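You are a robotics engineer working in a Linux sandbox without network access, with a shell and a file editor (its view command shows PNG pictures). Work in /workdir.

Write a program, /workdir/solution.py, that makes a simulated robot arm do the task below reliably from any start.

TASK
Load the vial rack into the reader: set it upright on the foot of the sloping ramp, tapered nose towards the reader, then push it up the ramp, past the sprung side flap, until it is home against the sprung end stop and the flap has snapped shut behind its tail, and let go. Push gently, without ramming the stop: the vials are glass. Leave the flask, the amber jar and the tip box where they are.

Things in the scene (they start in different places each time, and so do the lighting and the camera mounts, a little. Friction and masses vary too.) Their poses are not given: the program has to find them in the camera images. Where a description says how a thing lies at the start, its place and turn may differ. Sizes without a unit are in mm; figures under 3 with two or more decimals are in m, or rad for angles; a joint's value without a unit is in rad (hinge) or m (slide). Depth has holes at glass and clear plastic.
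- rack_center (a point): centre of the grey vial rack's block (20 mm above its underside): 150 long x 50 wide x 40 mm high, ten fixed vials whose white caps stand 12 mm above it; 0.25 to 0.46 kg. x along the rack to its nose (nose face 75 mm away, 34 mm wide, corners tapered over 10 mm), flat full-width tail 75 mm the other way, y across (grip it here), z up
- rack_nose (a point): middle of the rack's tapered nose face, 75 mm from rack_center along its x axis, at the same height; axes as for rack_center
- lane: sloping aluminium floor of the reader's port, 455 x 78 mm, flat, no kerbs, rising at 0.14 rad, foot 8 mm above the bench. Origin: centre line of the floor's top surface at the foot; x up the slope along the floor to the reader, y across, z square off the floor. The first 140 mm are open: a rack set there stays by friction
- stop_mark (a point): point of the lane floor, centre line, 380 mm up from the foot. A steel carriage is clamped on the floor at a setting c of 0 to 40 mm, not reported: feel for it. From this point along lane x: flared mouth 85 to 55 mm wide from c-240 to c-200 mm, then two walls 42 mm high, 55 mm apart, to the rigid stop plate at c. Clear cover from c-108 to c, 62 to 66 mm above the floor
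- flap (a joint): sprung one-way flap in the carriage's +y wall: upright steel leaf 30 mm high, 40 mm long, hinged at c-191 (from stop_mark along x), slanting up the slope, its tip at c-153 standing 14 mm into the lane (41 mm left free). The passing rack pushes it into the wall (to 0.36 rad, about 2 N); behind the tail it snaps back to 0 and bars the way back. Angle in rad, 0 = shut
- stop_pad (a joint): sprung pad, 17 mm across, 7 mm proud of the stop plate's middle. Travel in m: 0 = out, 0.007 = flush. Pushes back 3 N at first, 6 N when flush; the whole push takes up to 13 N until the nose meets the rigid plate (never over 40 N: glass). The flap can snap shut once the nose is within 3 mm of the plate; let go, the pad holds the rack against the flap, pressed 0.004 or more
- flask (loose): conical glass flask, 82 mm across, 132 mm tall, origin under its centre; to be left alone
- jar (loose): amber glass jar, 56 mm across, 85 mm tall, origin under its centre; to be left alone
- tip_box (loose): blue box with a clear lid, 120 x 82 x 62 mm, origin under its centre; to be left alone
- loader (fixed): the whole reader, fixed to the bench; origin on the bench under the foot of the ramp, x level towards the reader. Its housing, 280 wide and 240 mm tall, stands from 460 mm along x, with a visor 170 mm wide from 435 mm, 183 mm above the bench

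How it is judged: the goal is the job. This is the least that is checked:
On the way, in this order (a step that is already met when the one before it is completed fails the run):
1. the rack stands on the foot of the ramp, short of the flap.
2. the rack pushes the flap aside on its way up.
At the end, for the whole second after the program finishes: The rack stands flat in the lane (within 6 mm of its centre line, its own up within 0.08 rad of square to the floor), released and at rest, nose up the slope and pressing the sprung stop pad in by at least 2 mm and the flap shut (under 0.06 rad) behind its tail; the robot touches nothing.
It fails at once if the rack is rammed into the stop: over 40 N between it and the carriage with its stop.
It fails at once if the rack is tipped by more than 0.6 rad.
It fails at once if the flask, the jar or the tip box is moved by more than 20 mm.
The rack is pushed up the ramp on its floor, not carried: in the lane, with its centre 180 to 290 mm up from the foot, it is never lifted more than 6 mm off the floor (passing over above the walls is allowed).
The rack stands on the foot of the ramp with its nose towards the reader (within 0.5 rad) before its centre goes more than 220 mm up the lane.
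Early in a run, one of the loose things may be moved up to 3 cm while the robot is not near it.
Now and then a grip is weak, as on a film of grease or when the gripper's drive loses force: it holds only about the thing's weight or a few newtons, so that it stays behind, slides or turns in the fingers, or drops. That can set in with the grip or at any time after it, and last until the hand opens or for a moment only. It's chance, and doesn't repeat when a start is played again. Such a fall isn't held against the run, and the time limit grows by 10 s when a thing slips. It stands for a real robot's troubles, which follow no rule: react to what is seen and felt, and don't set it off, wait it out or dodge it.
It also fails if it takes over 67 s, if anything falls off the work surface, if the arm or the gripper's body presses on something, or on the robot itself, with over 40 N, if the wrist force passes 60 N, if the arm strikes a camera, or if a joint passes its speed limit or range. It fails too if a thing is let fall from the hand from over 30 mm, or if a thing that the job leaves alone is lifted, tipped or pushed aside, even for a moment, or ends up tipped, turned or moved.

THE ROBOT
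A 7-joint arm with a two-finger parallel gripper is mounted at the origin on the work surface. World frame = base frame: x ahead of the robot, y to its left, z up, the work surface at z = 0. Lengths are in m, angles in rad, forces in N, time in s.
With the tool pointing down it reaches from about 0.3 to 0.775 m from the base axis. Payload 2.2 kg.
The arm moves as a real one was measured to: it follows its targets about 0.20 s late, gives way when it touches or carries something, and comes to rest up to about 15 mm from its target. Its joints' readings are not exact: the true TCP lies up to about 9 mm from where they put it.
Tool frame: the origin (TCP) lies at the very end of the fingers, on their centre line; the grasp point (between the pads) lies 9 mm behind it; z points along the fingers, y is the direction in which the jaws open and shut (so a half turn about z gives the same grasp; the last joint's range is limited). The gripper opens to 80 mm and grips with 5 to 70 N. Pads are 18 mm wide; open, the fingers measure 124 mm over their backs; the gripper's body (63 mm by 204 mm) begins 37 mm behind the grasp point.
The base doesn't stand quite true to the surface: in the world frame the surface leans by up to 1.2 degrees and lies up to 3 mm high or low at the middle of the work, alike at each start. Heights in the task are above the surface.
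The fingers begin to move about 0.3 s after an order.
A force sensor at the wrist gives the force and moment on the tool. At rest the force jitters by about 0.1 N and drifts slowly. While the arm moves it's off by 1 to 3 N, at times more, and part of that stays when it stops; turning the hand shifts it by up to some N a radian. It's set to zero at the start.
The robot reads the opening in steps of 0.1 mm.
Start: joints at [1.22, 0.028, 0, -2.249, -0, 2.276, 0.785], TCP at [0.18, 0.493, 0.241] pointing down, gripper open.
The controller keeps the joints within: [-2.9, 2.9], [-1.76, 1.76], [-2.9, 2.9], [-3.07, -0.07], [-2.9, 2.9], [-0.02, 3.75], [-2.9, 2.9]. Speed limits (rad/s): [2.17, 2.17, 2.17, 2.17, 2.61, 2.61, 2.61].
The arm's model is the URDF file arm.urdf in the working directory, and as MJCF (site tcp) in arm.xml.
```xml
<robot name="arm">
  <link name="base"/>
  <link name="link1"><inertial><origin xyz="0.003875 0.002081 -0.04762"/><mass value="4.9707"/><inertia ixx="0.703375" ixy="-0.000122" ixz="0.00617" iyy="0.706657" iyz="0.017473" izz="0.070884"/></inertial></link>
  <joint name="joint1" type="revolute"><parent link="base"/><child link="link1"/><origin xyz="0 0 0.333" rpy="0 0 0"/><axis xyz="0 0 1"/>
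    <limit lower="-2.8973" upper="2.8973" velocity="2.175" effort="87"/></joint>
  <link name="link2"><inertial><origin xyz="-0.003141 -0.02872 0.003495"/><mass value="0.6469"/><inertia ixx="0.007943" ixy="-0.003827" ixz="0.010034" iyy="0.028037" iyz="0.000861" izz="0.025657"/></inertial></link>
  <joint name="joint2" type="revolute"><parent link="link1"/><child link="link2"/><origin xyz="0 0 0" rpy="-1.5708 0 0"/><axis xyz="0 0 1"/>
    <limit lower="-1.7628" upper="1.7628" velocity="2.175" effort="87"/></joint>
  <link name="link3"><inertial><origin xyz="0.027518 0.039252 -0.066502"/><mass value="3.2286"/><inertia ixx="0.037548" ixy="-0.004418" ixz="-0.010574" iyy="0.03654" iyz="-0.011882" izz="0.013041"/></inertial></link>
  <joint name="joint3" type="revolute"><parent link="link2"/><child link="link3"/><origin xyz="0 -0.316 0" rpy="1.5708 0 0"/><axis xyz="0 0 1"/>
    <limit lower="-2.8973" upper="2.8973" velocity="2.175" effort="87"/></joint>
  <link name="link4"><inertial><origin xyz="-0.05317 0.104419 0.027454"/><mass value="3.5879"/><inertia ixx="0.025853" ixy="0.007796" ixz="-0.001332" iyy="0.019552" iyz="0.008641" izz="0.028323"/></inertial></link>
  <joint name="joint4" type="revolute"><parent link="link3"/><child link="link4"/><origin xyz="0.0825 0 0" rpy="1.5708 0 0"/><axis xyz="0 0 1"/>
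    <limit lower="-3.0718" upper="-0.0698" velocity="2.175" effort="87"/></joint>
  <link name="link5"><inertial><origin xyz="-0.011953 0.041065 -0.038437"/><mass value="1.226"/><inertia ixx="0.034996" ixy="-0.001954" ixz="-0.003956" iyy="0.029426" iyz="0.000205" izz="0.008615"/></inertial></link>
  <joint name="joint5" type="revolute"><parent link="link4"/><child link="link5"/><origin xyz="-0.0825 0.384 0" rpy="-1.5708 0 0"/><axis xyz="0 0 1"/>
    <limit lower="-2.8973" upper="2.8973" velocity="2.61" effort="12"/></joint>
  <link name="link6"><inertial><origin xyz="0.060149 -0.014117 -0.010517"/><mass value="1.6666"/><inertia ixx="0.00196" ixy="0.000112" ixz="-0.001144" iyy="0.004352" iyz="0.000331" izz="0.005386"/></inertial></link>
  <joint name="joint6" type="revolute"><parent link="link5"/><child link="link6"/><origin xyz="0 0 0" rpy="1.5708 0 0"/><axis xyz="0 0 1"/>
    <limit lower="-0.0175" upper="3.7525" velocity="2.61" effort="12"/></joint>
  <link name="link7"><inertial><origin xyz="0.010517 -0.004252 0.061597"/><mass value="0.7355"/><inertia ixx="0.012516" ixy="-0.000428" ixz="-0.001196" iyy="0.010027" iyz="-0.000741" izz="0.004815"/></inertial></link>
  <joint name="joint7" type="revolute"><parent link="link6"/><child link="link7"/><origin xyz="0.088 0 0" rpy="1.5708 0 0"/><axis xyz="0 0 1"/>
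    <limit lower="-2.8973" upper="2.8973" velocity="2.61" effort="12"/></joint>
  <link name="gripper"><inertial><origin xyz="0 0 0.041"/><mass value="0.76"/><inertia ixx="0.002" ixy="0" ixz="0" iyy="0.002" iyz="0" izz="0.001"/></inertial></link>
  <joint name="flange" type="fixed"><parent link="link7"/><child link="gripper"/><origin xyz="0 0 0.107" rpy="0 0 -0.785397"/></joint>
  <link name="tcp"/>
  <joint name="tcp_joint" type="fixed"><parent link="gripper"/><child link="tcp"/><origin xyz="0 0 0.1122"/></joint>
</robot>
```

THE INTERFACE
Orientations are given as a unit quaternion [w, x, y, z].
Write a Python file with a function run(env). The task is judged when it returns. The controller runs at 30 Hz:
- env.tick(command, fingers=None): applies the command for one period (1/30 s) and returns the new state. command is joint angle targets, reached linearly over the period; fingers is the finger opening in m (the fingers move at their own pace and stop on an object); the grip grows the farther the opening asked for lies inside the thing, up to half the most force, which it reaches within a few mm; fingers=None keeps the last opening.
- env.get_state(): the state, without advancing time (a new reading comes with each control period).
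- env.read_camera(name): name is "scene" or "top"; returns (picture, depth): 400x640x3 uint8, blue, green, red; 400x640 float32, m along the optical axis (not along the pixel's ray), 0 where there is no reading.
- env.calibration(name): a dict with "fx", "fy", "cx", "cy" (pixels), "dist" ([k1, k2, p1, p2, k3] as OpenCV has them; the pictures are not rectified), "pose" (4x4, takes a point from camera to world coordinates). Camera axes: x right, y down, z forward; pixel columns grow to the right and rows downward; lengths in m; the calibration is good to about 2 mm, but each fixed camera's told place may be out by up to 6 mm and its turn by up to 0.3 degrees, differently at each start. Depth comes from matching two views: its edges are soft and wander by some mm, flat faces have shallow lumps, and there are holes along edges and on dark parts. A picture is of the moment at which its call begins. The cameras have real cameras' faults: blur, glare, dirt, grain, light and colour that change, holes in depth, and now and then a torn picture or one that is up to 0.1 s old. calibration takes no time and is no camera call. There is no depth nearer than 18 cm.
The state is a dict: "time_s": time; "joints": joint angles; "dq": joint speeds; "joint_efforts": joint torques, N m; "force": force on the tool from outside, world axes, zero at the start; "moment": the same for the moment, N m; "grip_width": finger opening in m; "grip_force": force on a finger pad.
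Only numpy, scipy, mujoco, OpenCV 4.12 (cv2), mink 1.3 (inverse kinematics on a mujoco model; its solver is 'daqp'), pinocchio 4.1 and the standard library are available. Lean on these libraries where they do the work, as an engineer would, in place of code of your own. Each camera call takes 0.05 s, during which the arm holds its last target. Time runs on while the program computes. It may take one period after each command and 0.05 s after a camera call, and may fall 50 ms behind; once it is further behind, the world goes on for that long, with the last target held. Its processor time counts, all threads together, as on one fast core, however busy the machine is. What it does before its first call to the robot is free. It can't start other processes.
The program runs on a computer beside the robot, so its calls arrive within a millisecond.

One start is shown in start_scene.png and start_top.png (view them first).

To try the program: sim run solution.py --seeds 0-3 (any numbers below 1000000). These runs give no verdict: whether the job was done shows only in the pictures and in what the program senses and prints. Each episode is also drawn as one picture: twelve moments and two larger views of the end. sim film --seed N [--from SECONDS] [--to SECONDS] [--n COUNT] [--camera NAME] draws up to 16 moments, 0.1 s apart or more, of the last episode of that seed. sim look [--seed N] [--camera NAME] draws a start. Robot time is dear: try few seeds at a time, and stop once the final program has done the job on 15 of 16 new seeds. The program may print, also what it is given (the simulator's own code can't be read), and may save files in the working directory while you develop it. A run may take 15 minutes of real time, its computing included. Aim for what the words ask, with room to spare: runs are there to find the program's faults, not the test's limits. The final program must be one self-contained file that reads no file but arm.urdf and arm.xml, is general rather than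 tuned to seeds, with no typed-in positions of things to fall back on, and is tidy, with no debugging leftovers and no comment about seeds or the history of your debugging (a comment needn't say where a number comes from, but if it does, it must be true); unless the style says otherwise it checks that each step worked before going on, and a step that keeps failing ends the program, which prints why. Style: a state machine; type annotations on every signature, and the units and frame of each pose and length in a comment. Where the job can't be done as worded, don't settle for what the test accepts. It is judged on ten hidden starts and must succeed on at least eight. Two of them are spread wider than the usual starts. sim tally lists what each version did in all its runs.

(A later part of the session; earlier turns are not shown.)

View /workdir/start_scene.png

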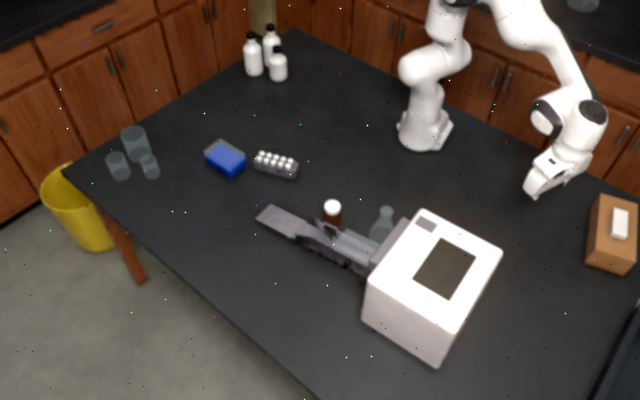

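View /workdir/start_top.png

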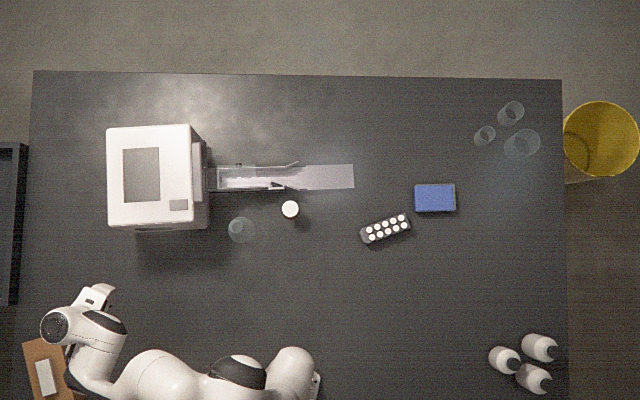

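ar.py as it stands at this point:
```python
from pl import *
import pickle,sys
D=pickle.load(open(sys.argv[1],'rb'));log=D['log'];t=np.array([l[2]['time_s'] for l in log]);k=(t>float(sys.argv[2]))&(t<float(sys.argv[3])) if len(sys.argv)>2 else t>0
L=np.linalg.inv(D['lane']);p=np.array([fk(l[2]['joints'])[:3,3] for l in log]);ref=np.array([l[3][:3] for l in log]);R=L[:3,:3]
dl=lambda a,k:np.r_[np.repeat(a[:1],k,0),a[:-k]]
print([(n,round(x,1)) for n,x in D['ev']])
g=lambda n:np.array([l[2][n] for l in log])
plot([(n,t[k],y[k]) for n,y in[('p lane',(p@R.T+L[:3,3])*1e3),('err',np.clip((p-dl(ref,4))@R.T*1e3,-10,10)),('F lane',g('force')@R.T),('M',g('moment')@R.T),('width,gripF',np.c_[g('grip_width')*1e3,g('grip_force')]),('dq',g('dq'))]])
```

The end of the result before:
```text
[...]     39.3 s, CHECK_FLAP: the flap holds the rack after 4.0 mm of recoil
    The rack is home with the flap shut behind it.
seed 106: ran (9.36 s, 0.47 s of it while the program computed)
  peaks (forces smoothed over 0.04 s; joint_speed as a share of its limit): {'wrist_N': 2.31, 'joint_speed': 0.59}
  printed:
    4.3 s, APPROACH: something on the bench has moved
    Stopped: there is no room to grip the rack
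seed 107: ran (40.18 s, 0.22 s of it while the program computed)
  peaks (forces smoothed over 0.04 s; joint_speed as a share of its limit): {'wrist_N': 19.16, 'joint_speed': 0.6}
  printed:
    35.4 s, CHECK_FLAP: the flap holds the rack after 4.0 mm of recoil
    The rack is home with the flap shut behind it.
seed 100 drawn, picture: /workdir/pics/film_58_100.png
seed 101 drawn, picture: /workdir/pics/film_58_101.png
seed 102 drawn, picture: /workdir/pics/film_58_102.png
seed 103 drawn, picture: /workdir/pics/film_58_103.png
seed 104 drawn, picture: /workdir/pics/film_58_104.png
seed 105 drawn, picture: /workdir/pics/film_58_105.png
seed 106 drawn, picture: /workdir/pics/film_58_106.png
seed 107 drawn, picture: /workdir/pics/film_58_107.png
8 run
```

```bash
cd /workdir; sim run dev.py --seeds 103,104,106 | grep -v drawn
```

View /workdir/pics/film_58_106.png

```text
seed 103: ran (57.25 s, 0.67 s of it while the program computed)
  peaks (forces smoothed over 0.04 s; joint_speed as a share of its limit): {'wrist_N': 20.24, 'joint_speed': 0.63}
  printed:
    0.0 survey rack [-141.1  222.6   12.3] yaw -0.060 up 0.990 c 34.9 nose-plate -481.0 foot [ 0.603 -0.163] corr [-12.    4.6 -11.5]
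    0.7 approach grip [-3.  0. 24.] turn 0 lift 0.030 legs 4
    4.2 s, APPROACH: something on the bench has moved
    7.4 survey rack [-150.3  236.9   13.6] yaw -0.061 up 0.990 c 34.9 nose-plate -490.2 foot [ 0.603 -0.163]
    7.9 approach grip [-3.  0. 19.] turn 0 lift 0.030 legs 4 corr [1.  0.1 7.3]
    20.8 set_down  corr [0.2 0.  1.2]
    25.7 survey rack [81.6  0.8  0. ] yaw -0.011 up 1.000 c 34.9 nose-plate -258.3 foot [ 0.603 -0.163]
    26.2 push tcp [-6.   0.1 26.7] roll 0.19
       recoil 7.1
    40.5 s, CHECK_FLAP: the rack came back 7.1 mm, so the flap is not shut
    43.0 survey rack [337.6  -2.    0. ] yaw 0.003 up 1.000 c 34.9 nose-plate -2.3 foot [ 0.603 -0.163]
    43.6 push tcp [-6.  -1.3 26.1] roll 0.20
       recoil 4.1
    52.8 s, CHECK_FLAP: the flap holds the rack after 4.1 mm of recoil
    55.4 survey rack [337.7  -2.1   0. ] yaw 0.004 up 1.000 c 34.9 nose-plate -2.2 foot [ 0.603 -0.163]
    The rack is home with the flap shut behind it.
    /workdir/data/r_2829_789.pkl
seed 104: ran (37.02 s, 0.32 s of it while the program computed)
  peaks (forces smoothed over 0.04 s; joint_speed as a share of its limit): {'wrist_N': 20.21, 'joint_speed': 0.58}
  printed:
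    0.0 survey rack [ 43.2 141.8 -14.1] yaw 0.666 up 0.990 c 15.4 nose-plate -277.2 foot [ 0.603 -0.216] corr [-4.9 -2.8 -8.5]
    0.7 approach grip [-3.  0. 19.] turn 0 lift 0.030 legs 3 corr [0.6 0.  4.7]
    12.9 set_down  corr [0.3 0.  2.2]
    17.8 survey rack [78.4  7.8 -0. ] yaw -0.006 up 1.000 c 15.4 nose-plate -242.0 foot [ 0.603 -0.216] corr [ 0.  -6.5  0.1]
    18.3 push tcp [-6.5 -2.8 27.5] roll -0.00
       recoil 5.7
    32.4 s, CHECK_FLAP: the flap holds the rack after 5.7 mm of recoil
    35.1 survey rack [317.6  -3.4   0. ] yaw -0.005 up 1.000 c 15.4 nose-plate -2.9 foot [ 0.603 -0.216]
    The rack is home with the flap shut behind it.
    /workdir/data/r_2749_910.pkl
seed 106: ran (9.25 s, 0.4 s of it while the program computed)
  peaks (forces smoothed over 0.04 s; joint_speed as a share of its limit): {'wrist_N': 2.31, 'joint_speed': 0.59}
  printed:
    0.0 survey rack [-146.3  133.4   12.2] yaw 0.072 up 0.990 c 37.6 nose-plate -488.9 foot [ 0.593 -0.21 ] corr [-1.2  1.5 -3.8]
    0.7 approach grip [30.  0. 19.] turn 0 lift 0.030 legs 4
    4.2 s, APPROACH: something on the bench has moved
    7.3 survey rack [-154.8  108.1   13.4] yaw 0.074 up 0.990 c 37.6 nose-plate -497.4 foot [ 0.593 -0.21 ]
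    7.8 approach grip [30.  0. 19.] turn 0 lift 0.030 legs 4
    Stopped: there is no room to grip the rack
    /workdir/data/r_2915_955.pkl
3 run
```

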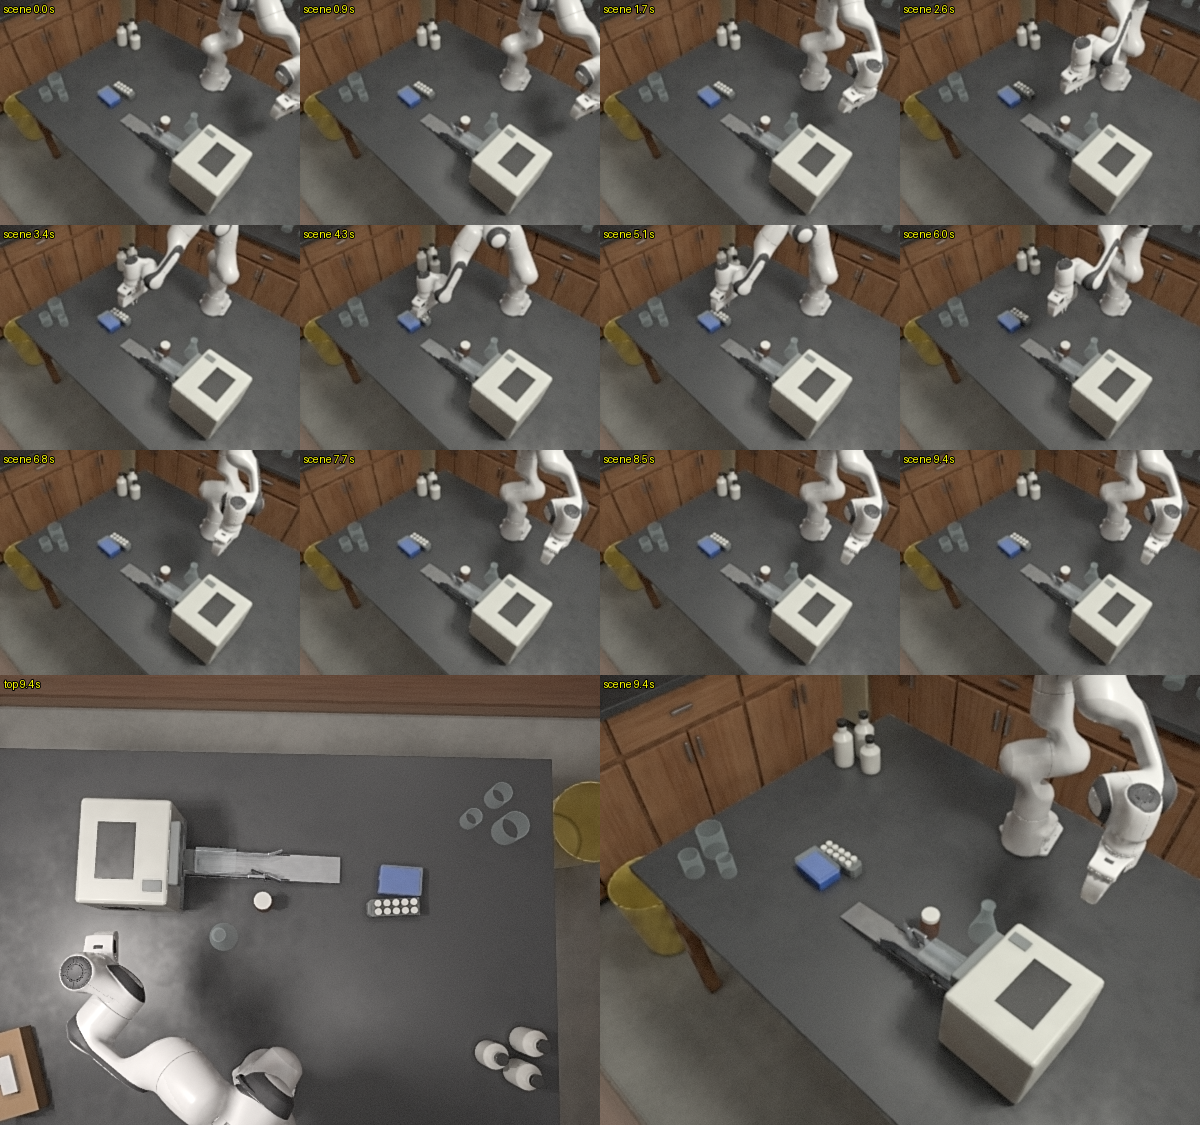

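```bash
cd /workdir; python ar.py data/r_2829_789.pkl 34 41.5; cp m.png m2.png;  python ar.py data/r_2749_910.pkl 28 33
```

View /workdir/m2.png

View /workdir/m.png

```text
[('survey', 0.0), ('approach', 0.7), ('let_go', 4.4), ('withdraw', 4.4), ('survey', 7.4), ('approach', 7.9), ('grasp', 12.5), ('carry', 16.2), ('set_down', 20.8), ('withdraw', 22.9), ('survey', 25.7), ('push', 26.2), ('check_flap', 38.3), ('let_go', 40.5), ('withdraw', 40.5), ('survey', 43.0), ('push', 43.6), ('check_flap', 50.3), ('withdraw', 52.8), ('survey', 55.4)]
[('survey', 0.0), ('approach', 0.7), ('grasp', 5.9), ('carry', 9.7), ('set_down', 12.9), ('withdraw', 15.0), ('survey', 17.8), ('push', 18.3), ('check_flap', 30.1), ('withdraw', 32.4), ('survey', 35.1)]
```

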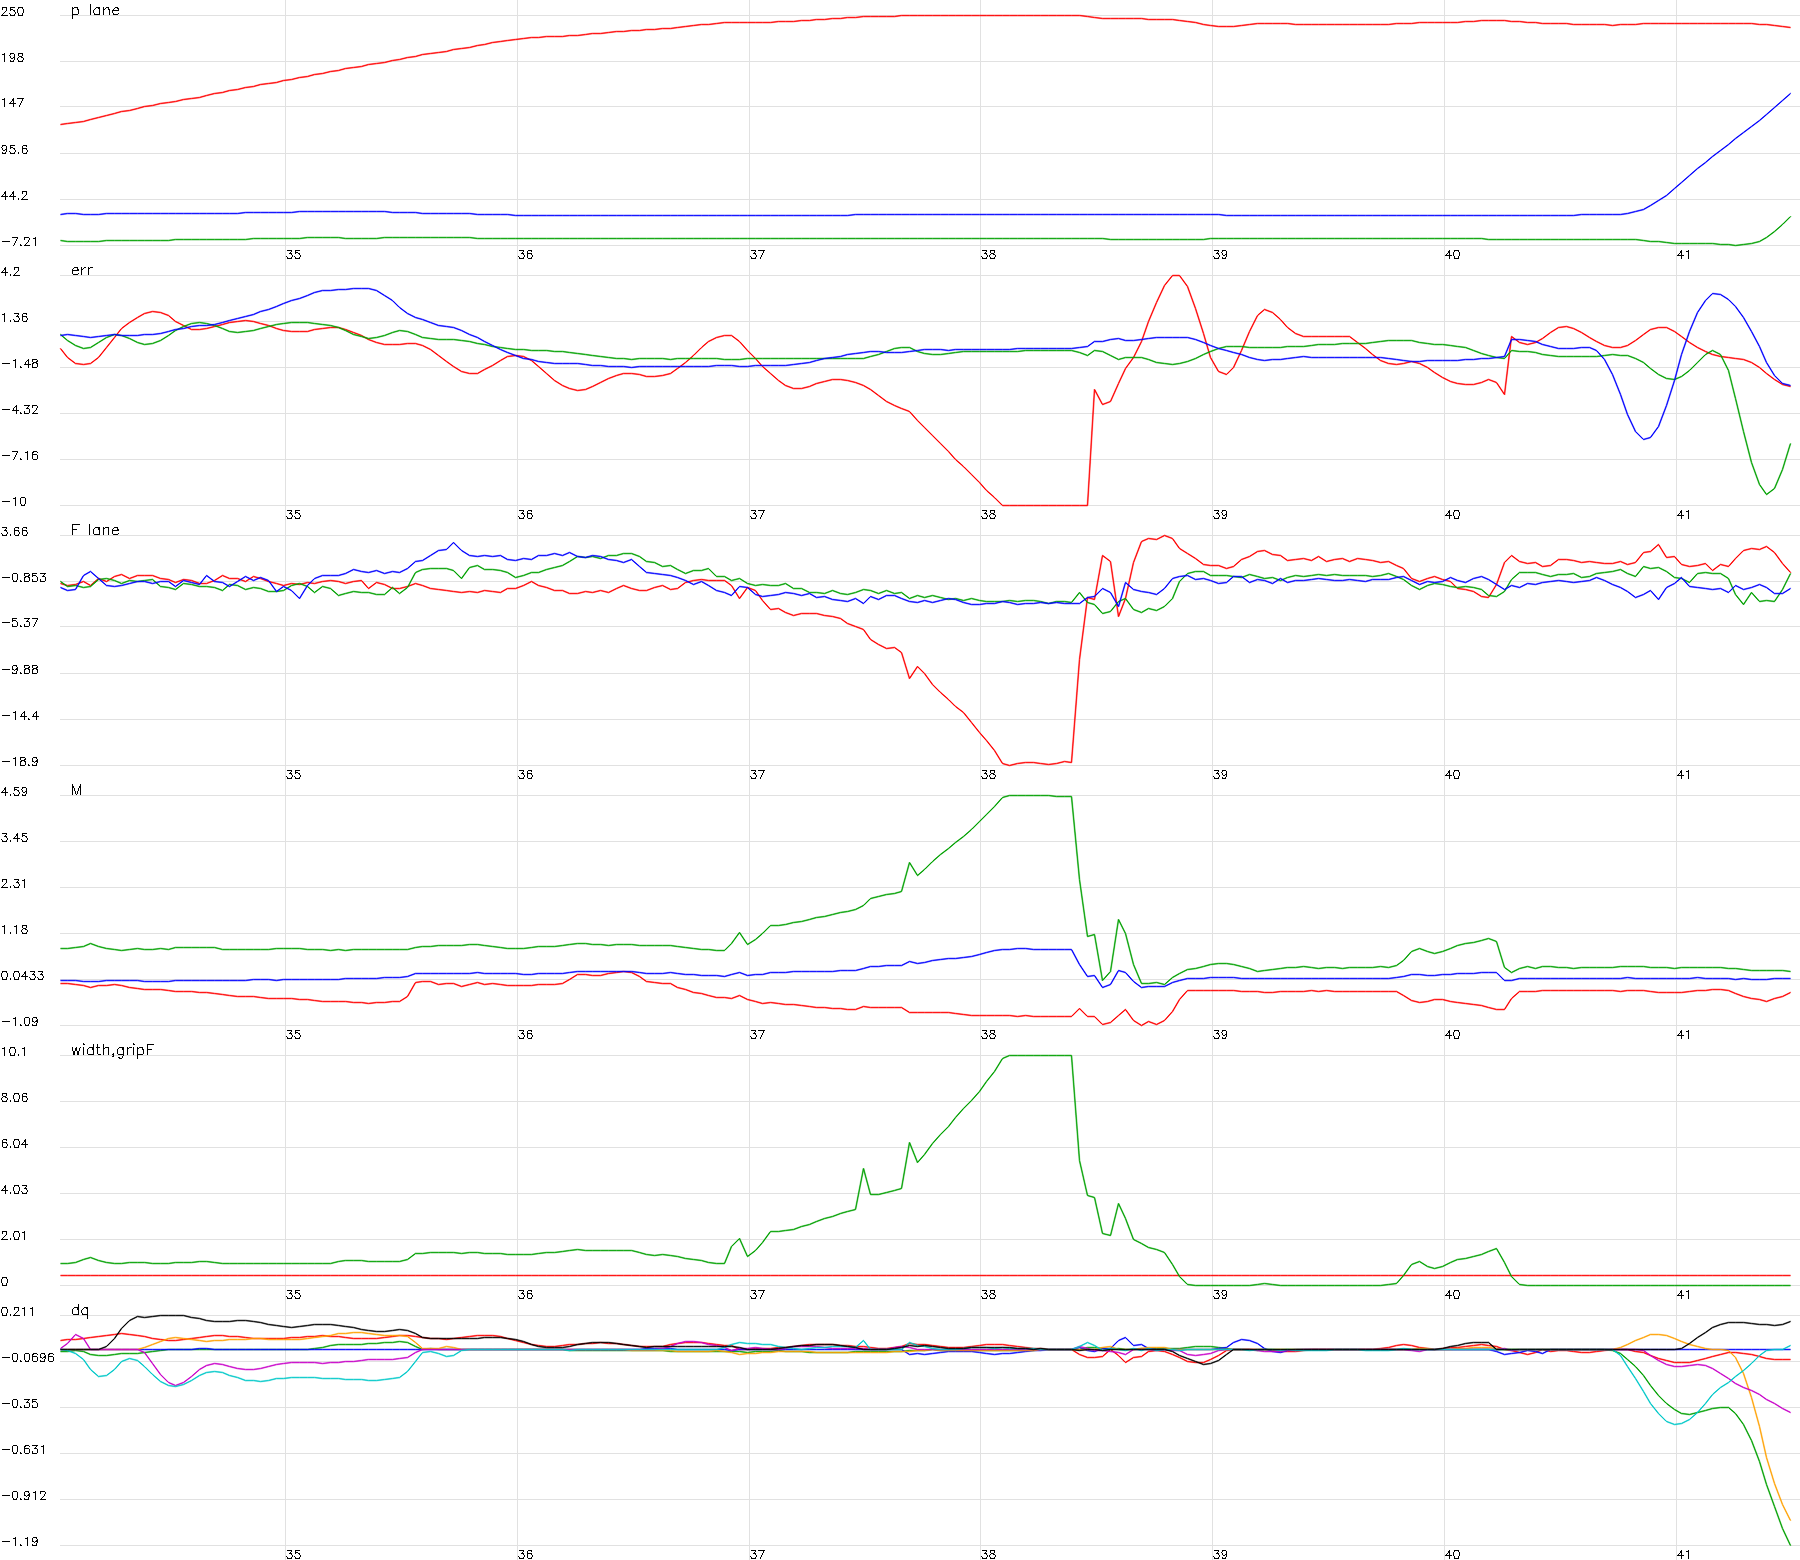

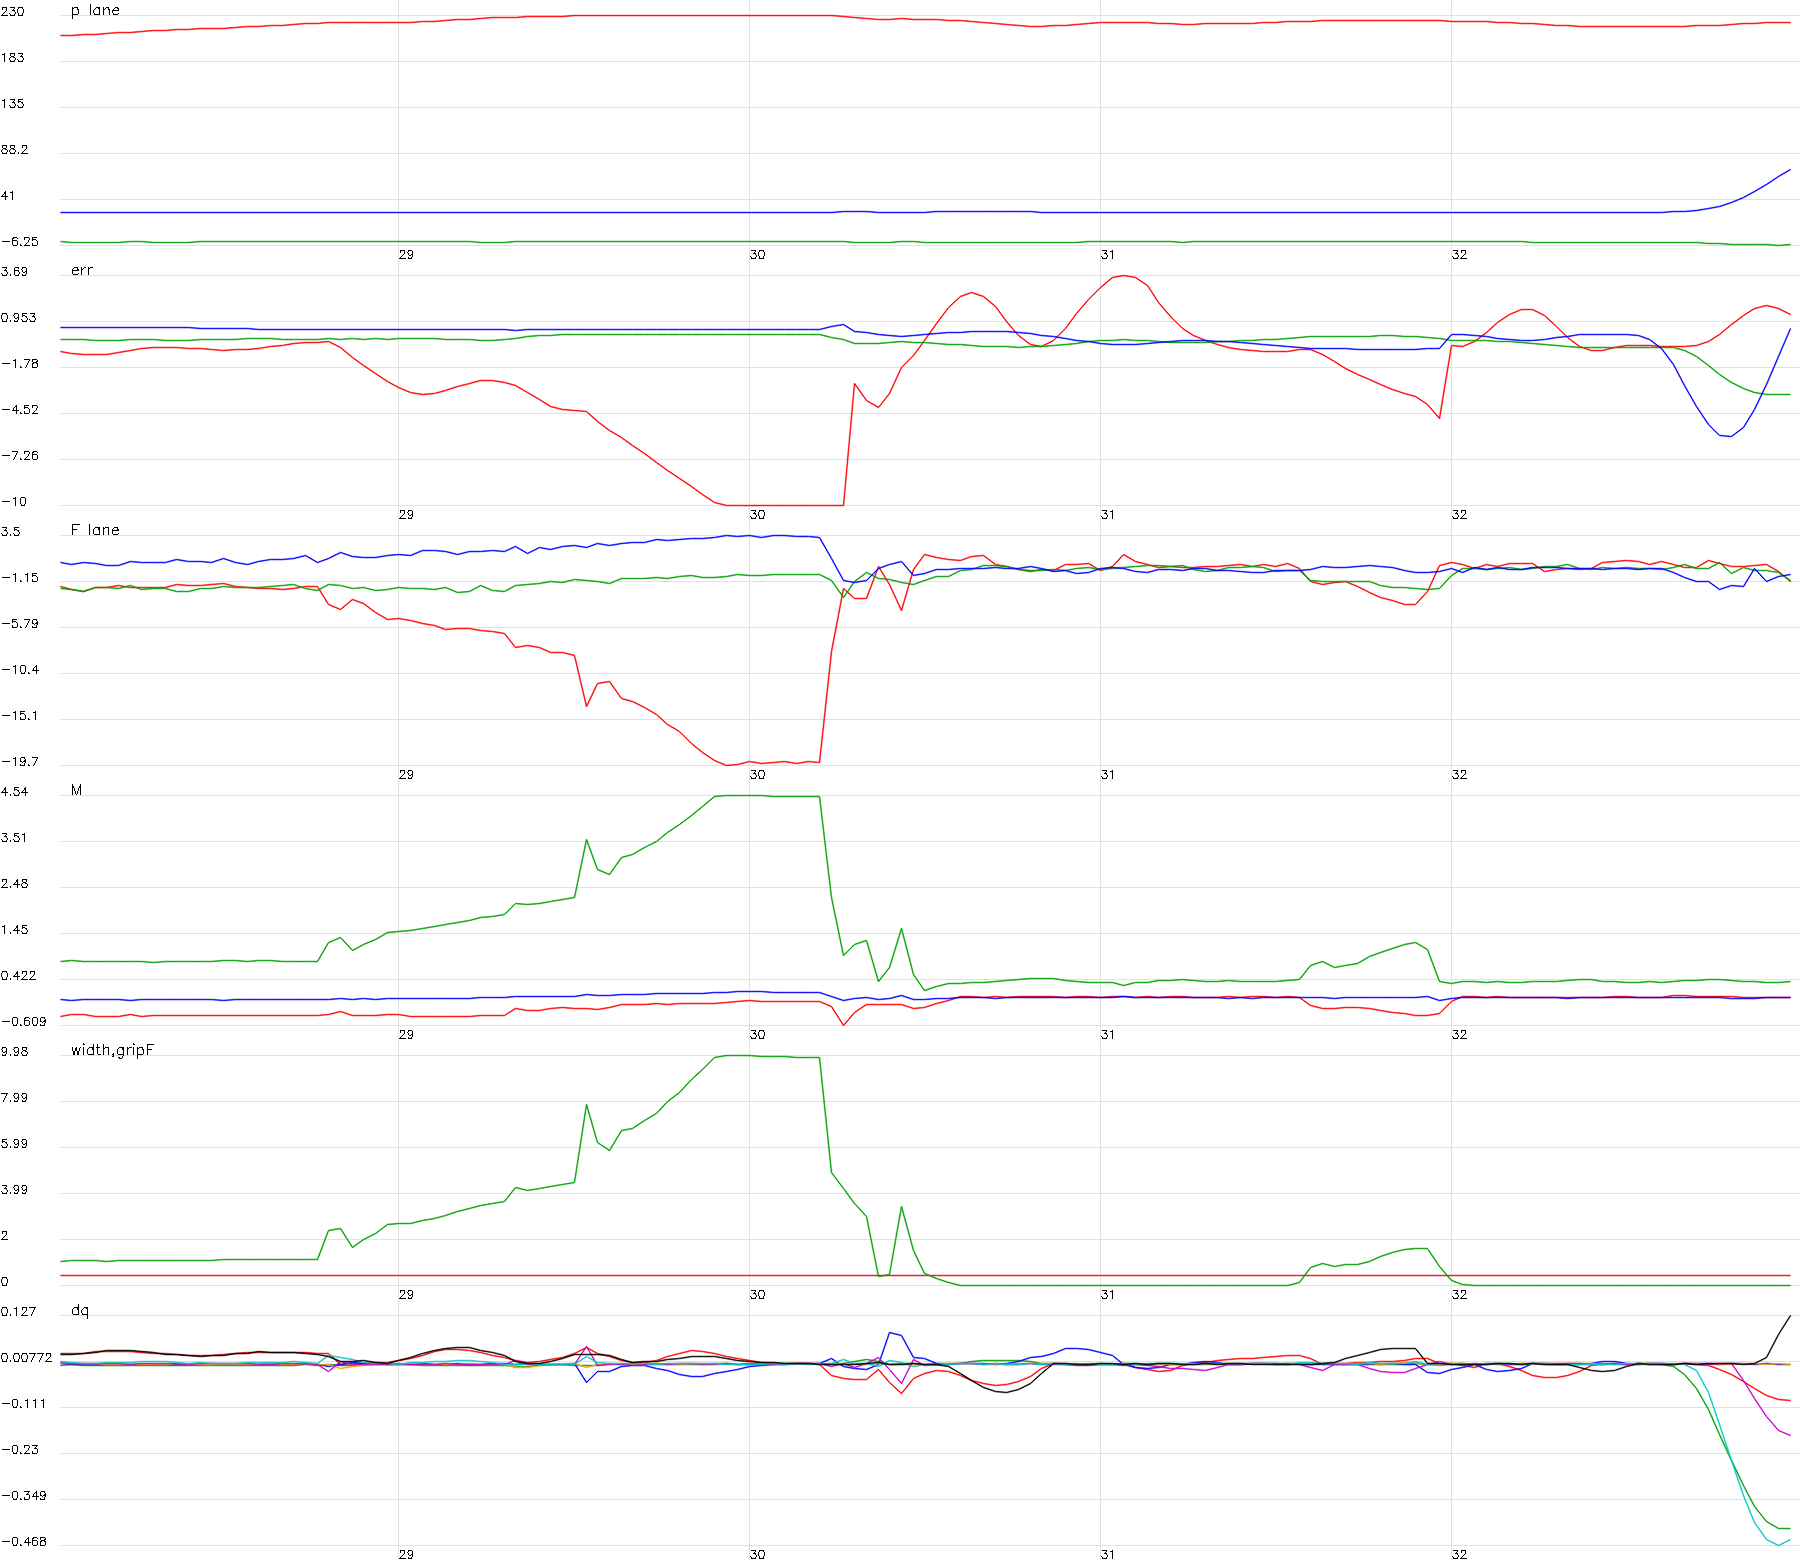

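```bash
cd /workdir; cat dev.py > f3.py; cat >> f3.py <<'E'
Arm.feel=_feel
def _probe(j):
    L=j.lane(); a=j.arm; a.fingers=SHUT; c=j.loader.setting
    H=lambda y,z,r=0:L@pose((.247+c,y,z),0,-.08,r)
    j.fly_to(H(0,.07)); a.settle()
    for z,r in((.027,0),(.036,0),(.027,.2)):
        a.move([H(0,z,r)],.06); a.settle(); out=[]
        for s in(1,-1):
            t=a.feel(s*L[:3,1],.025,.012,3.); out.append((inv(L)@t)[1,3]*1e3); a.move([H(0,z,r)],.06); a.settle()
        print(f'z {z} roll {r}: +{out[0]:.1f} {out[1]:.1f} centre {np.mean(out):.1f} half {27.5-(out[0]-out[1])/2:.1f}')
    a.move([H(0,.1)],.1); return State.DONE
Job.push=_probe
E
sim run f3.py --seeds 103,104,100 | grep -E "seed|roll|Error|line"
```

```text
seed 103: ran (47.94 s, 0.23 s of it while the program computed)
    z 0.027 roll 0: +9.1 -14.4 centre -2.7 half 15.8
    z 0.036 roll 0: +10.6 -15.8 centre -2.6 half 14.3
    z 0.027 roll 0.2: +11.3 -10.1 centre 0.6 half 16.8
seed 104: ran (40.23 s, 0.17 s of it while the program computed)
    z 0.027 roll 0: +8.1 -15.0 centre -3.5 half 15.9
    z 0.036 roll 0: +9.8 -16.6 centre -3.4 half 14.3
    z 0.027 roll 0.2: +10.4 -10.7 centre -0.1 half 17.0
seed 100: ran (42.16 s, 0.16 s of it while the program computed)
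    z 0.027 roll 0: +9.3 -13.9 centre -2.3 half 15.9
    z 0.036 roll 0: +11.0 -15.4 centre -2.2 half 14.3
    z 0.027 roll 0.2: +11.6 -9.6 centre 1.0 half 16.9
seed 100 drawn, picture: /workdir/pics/film_64_100.png
seed 103 drawn, picture: /workdir/pics/film_64_103.png
seed 104 drawn, picture: /workdir/pics/film_64_104.png
```

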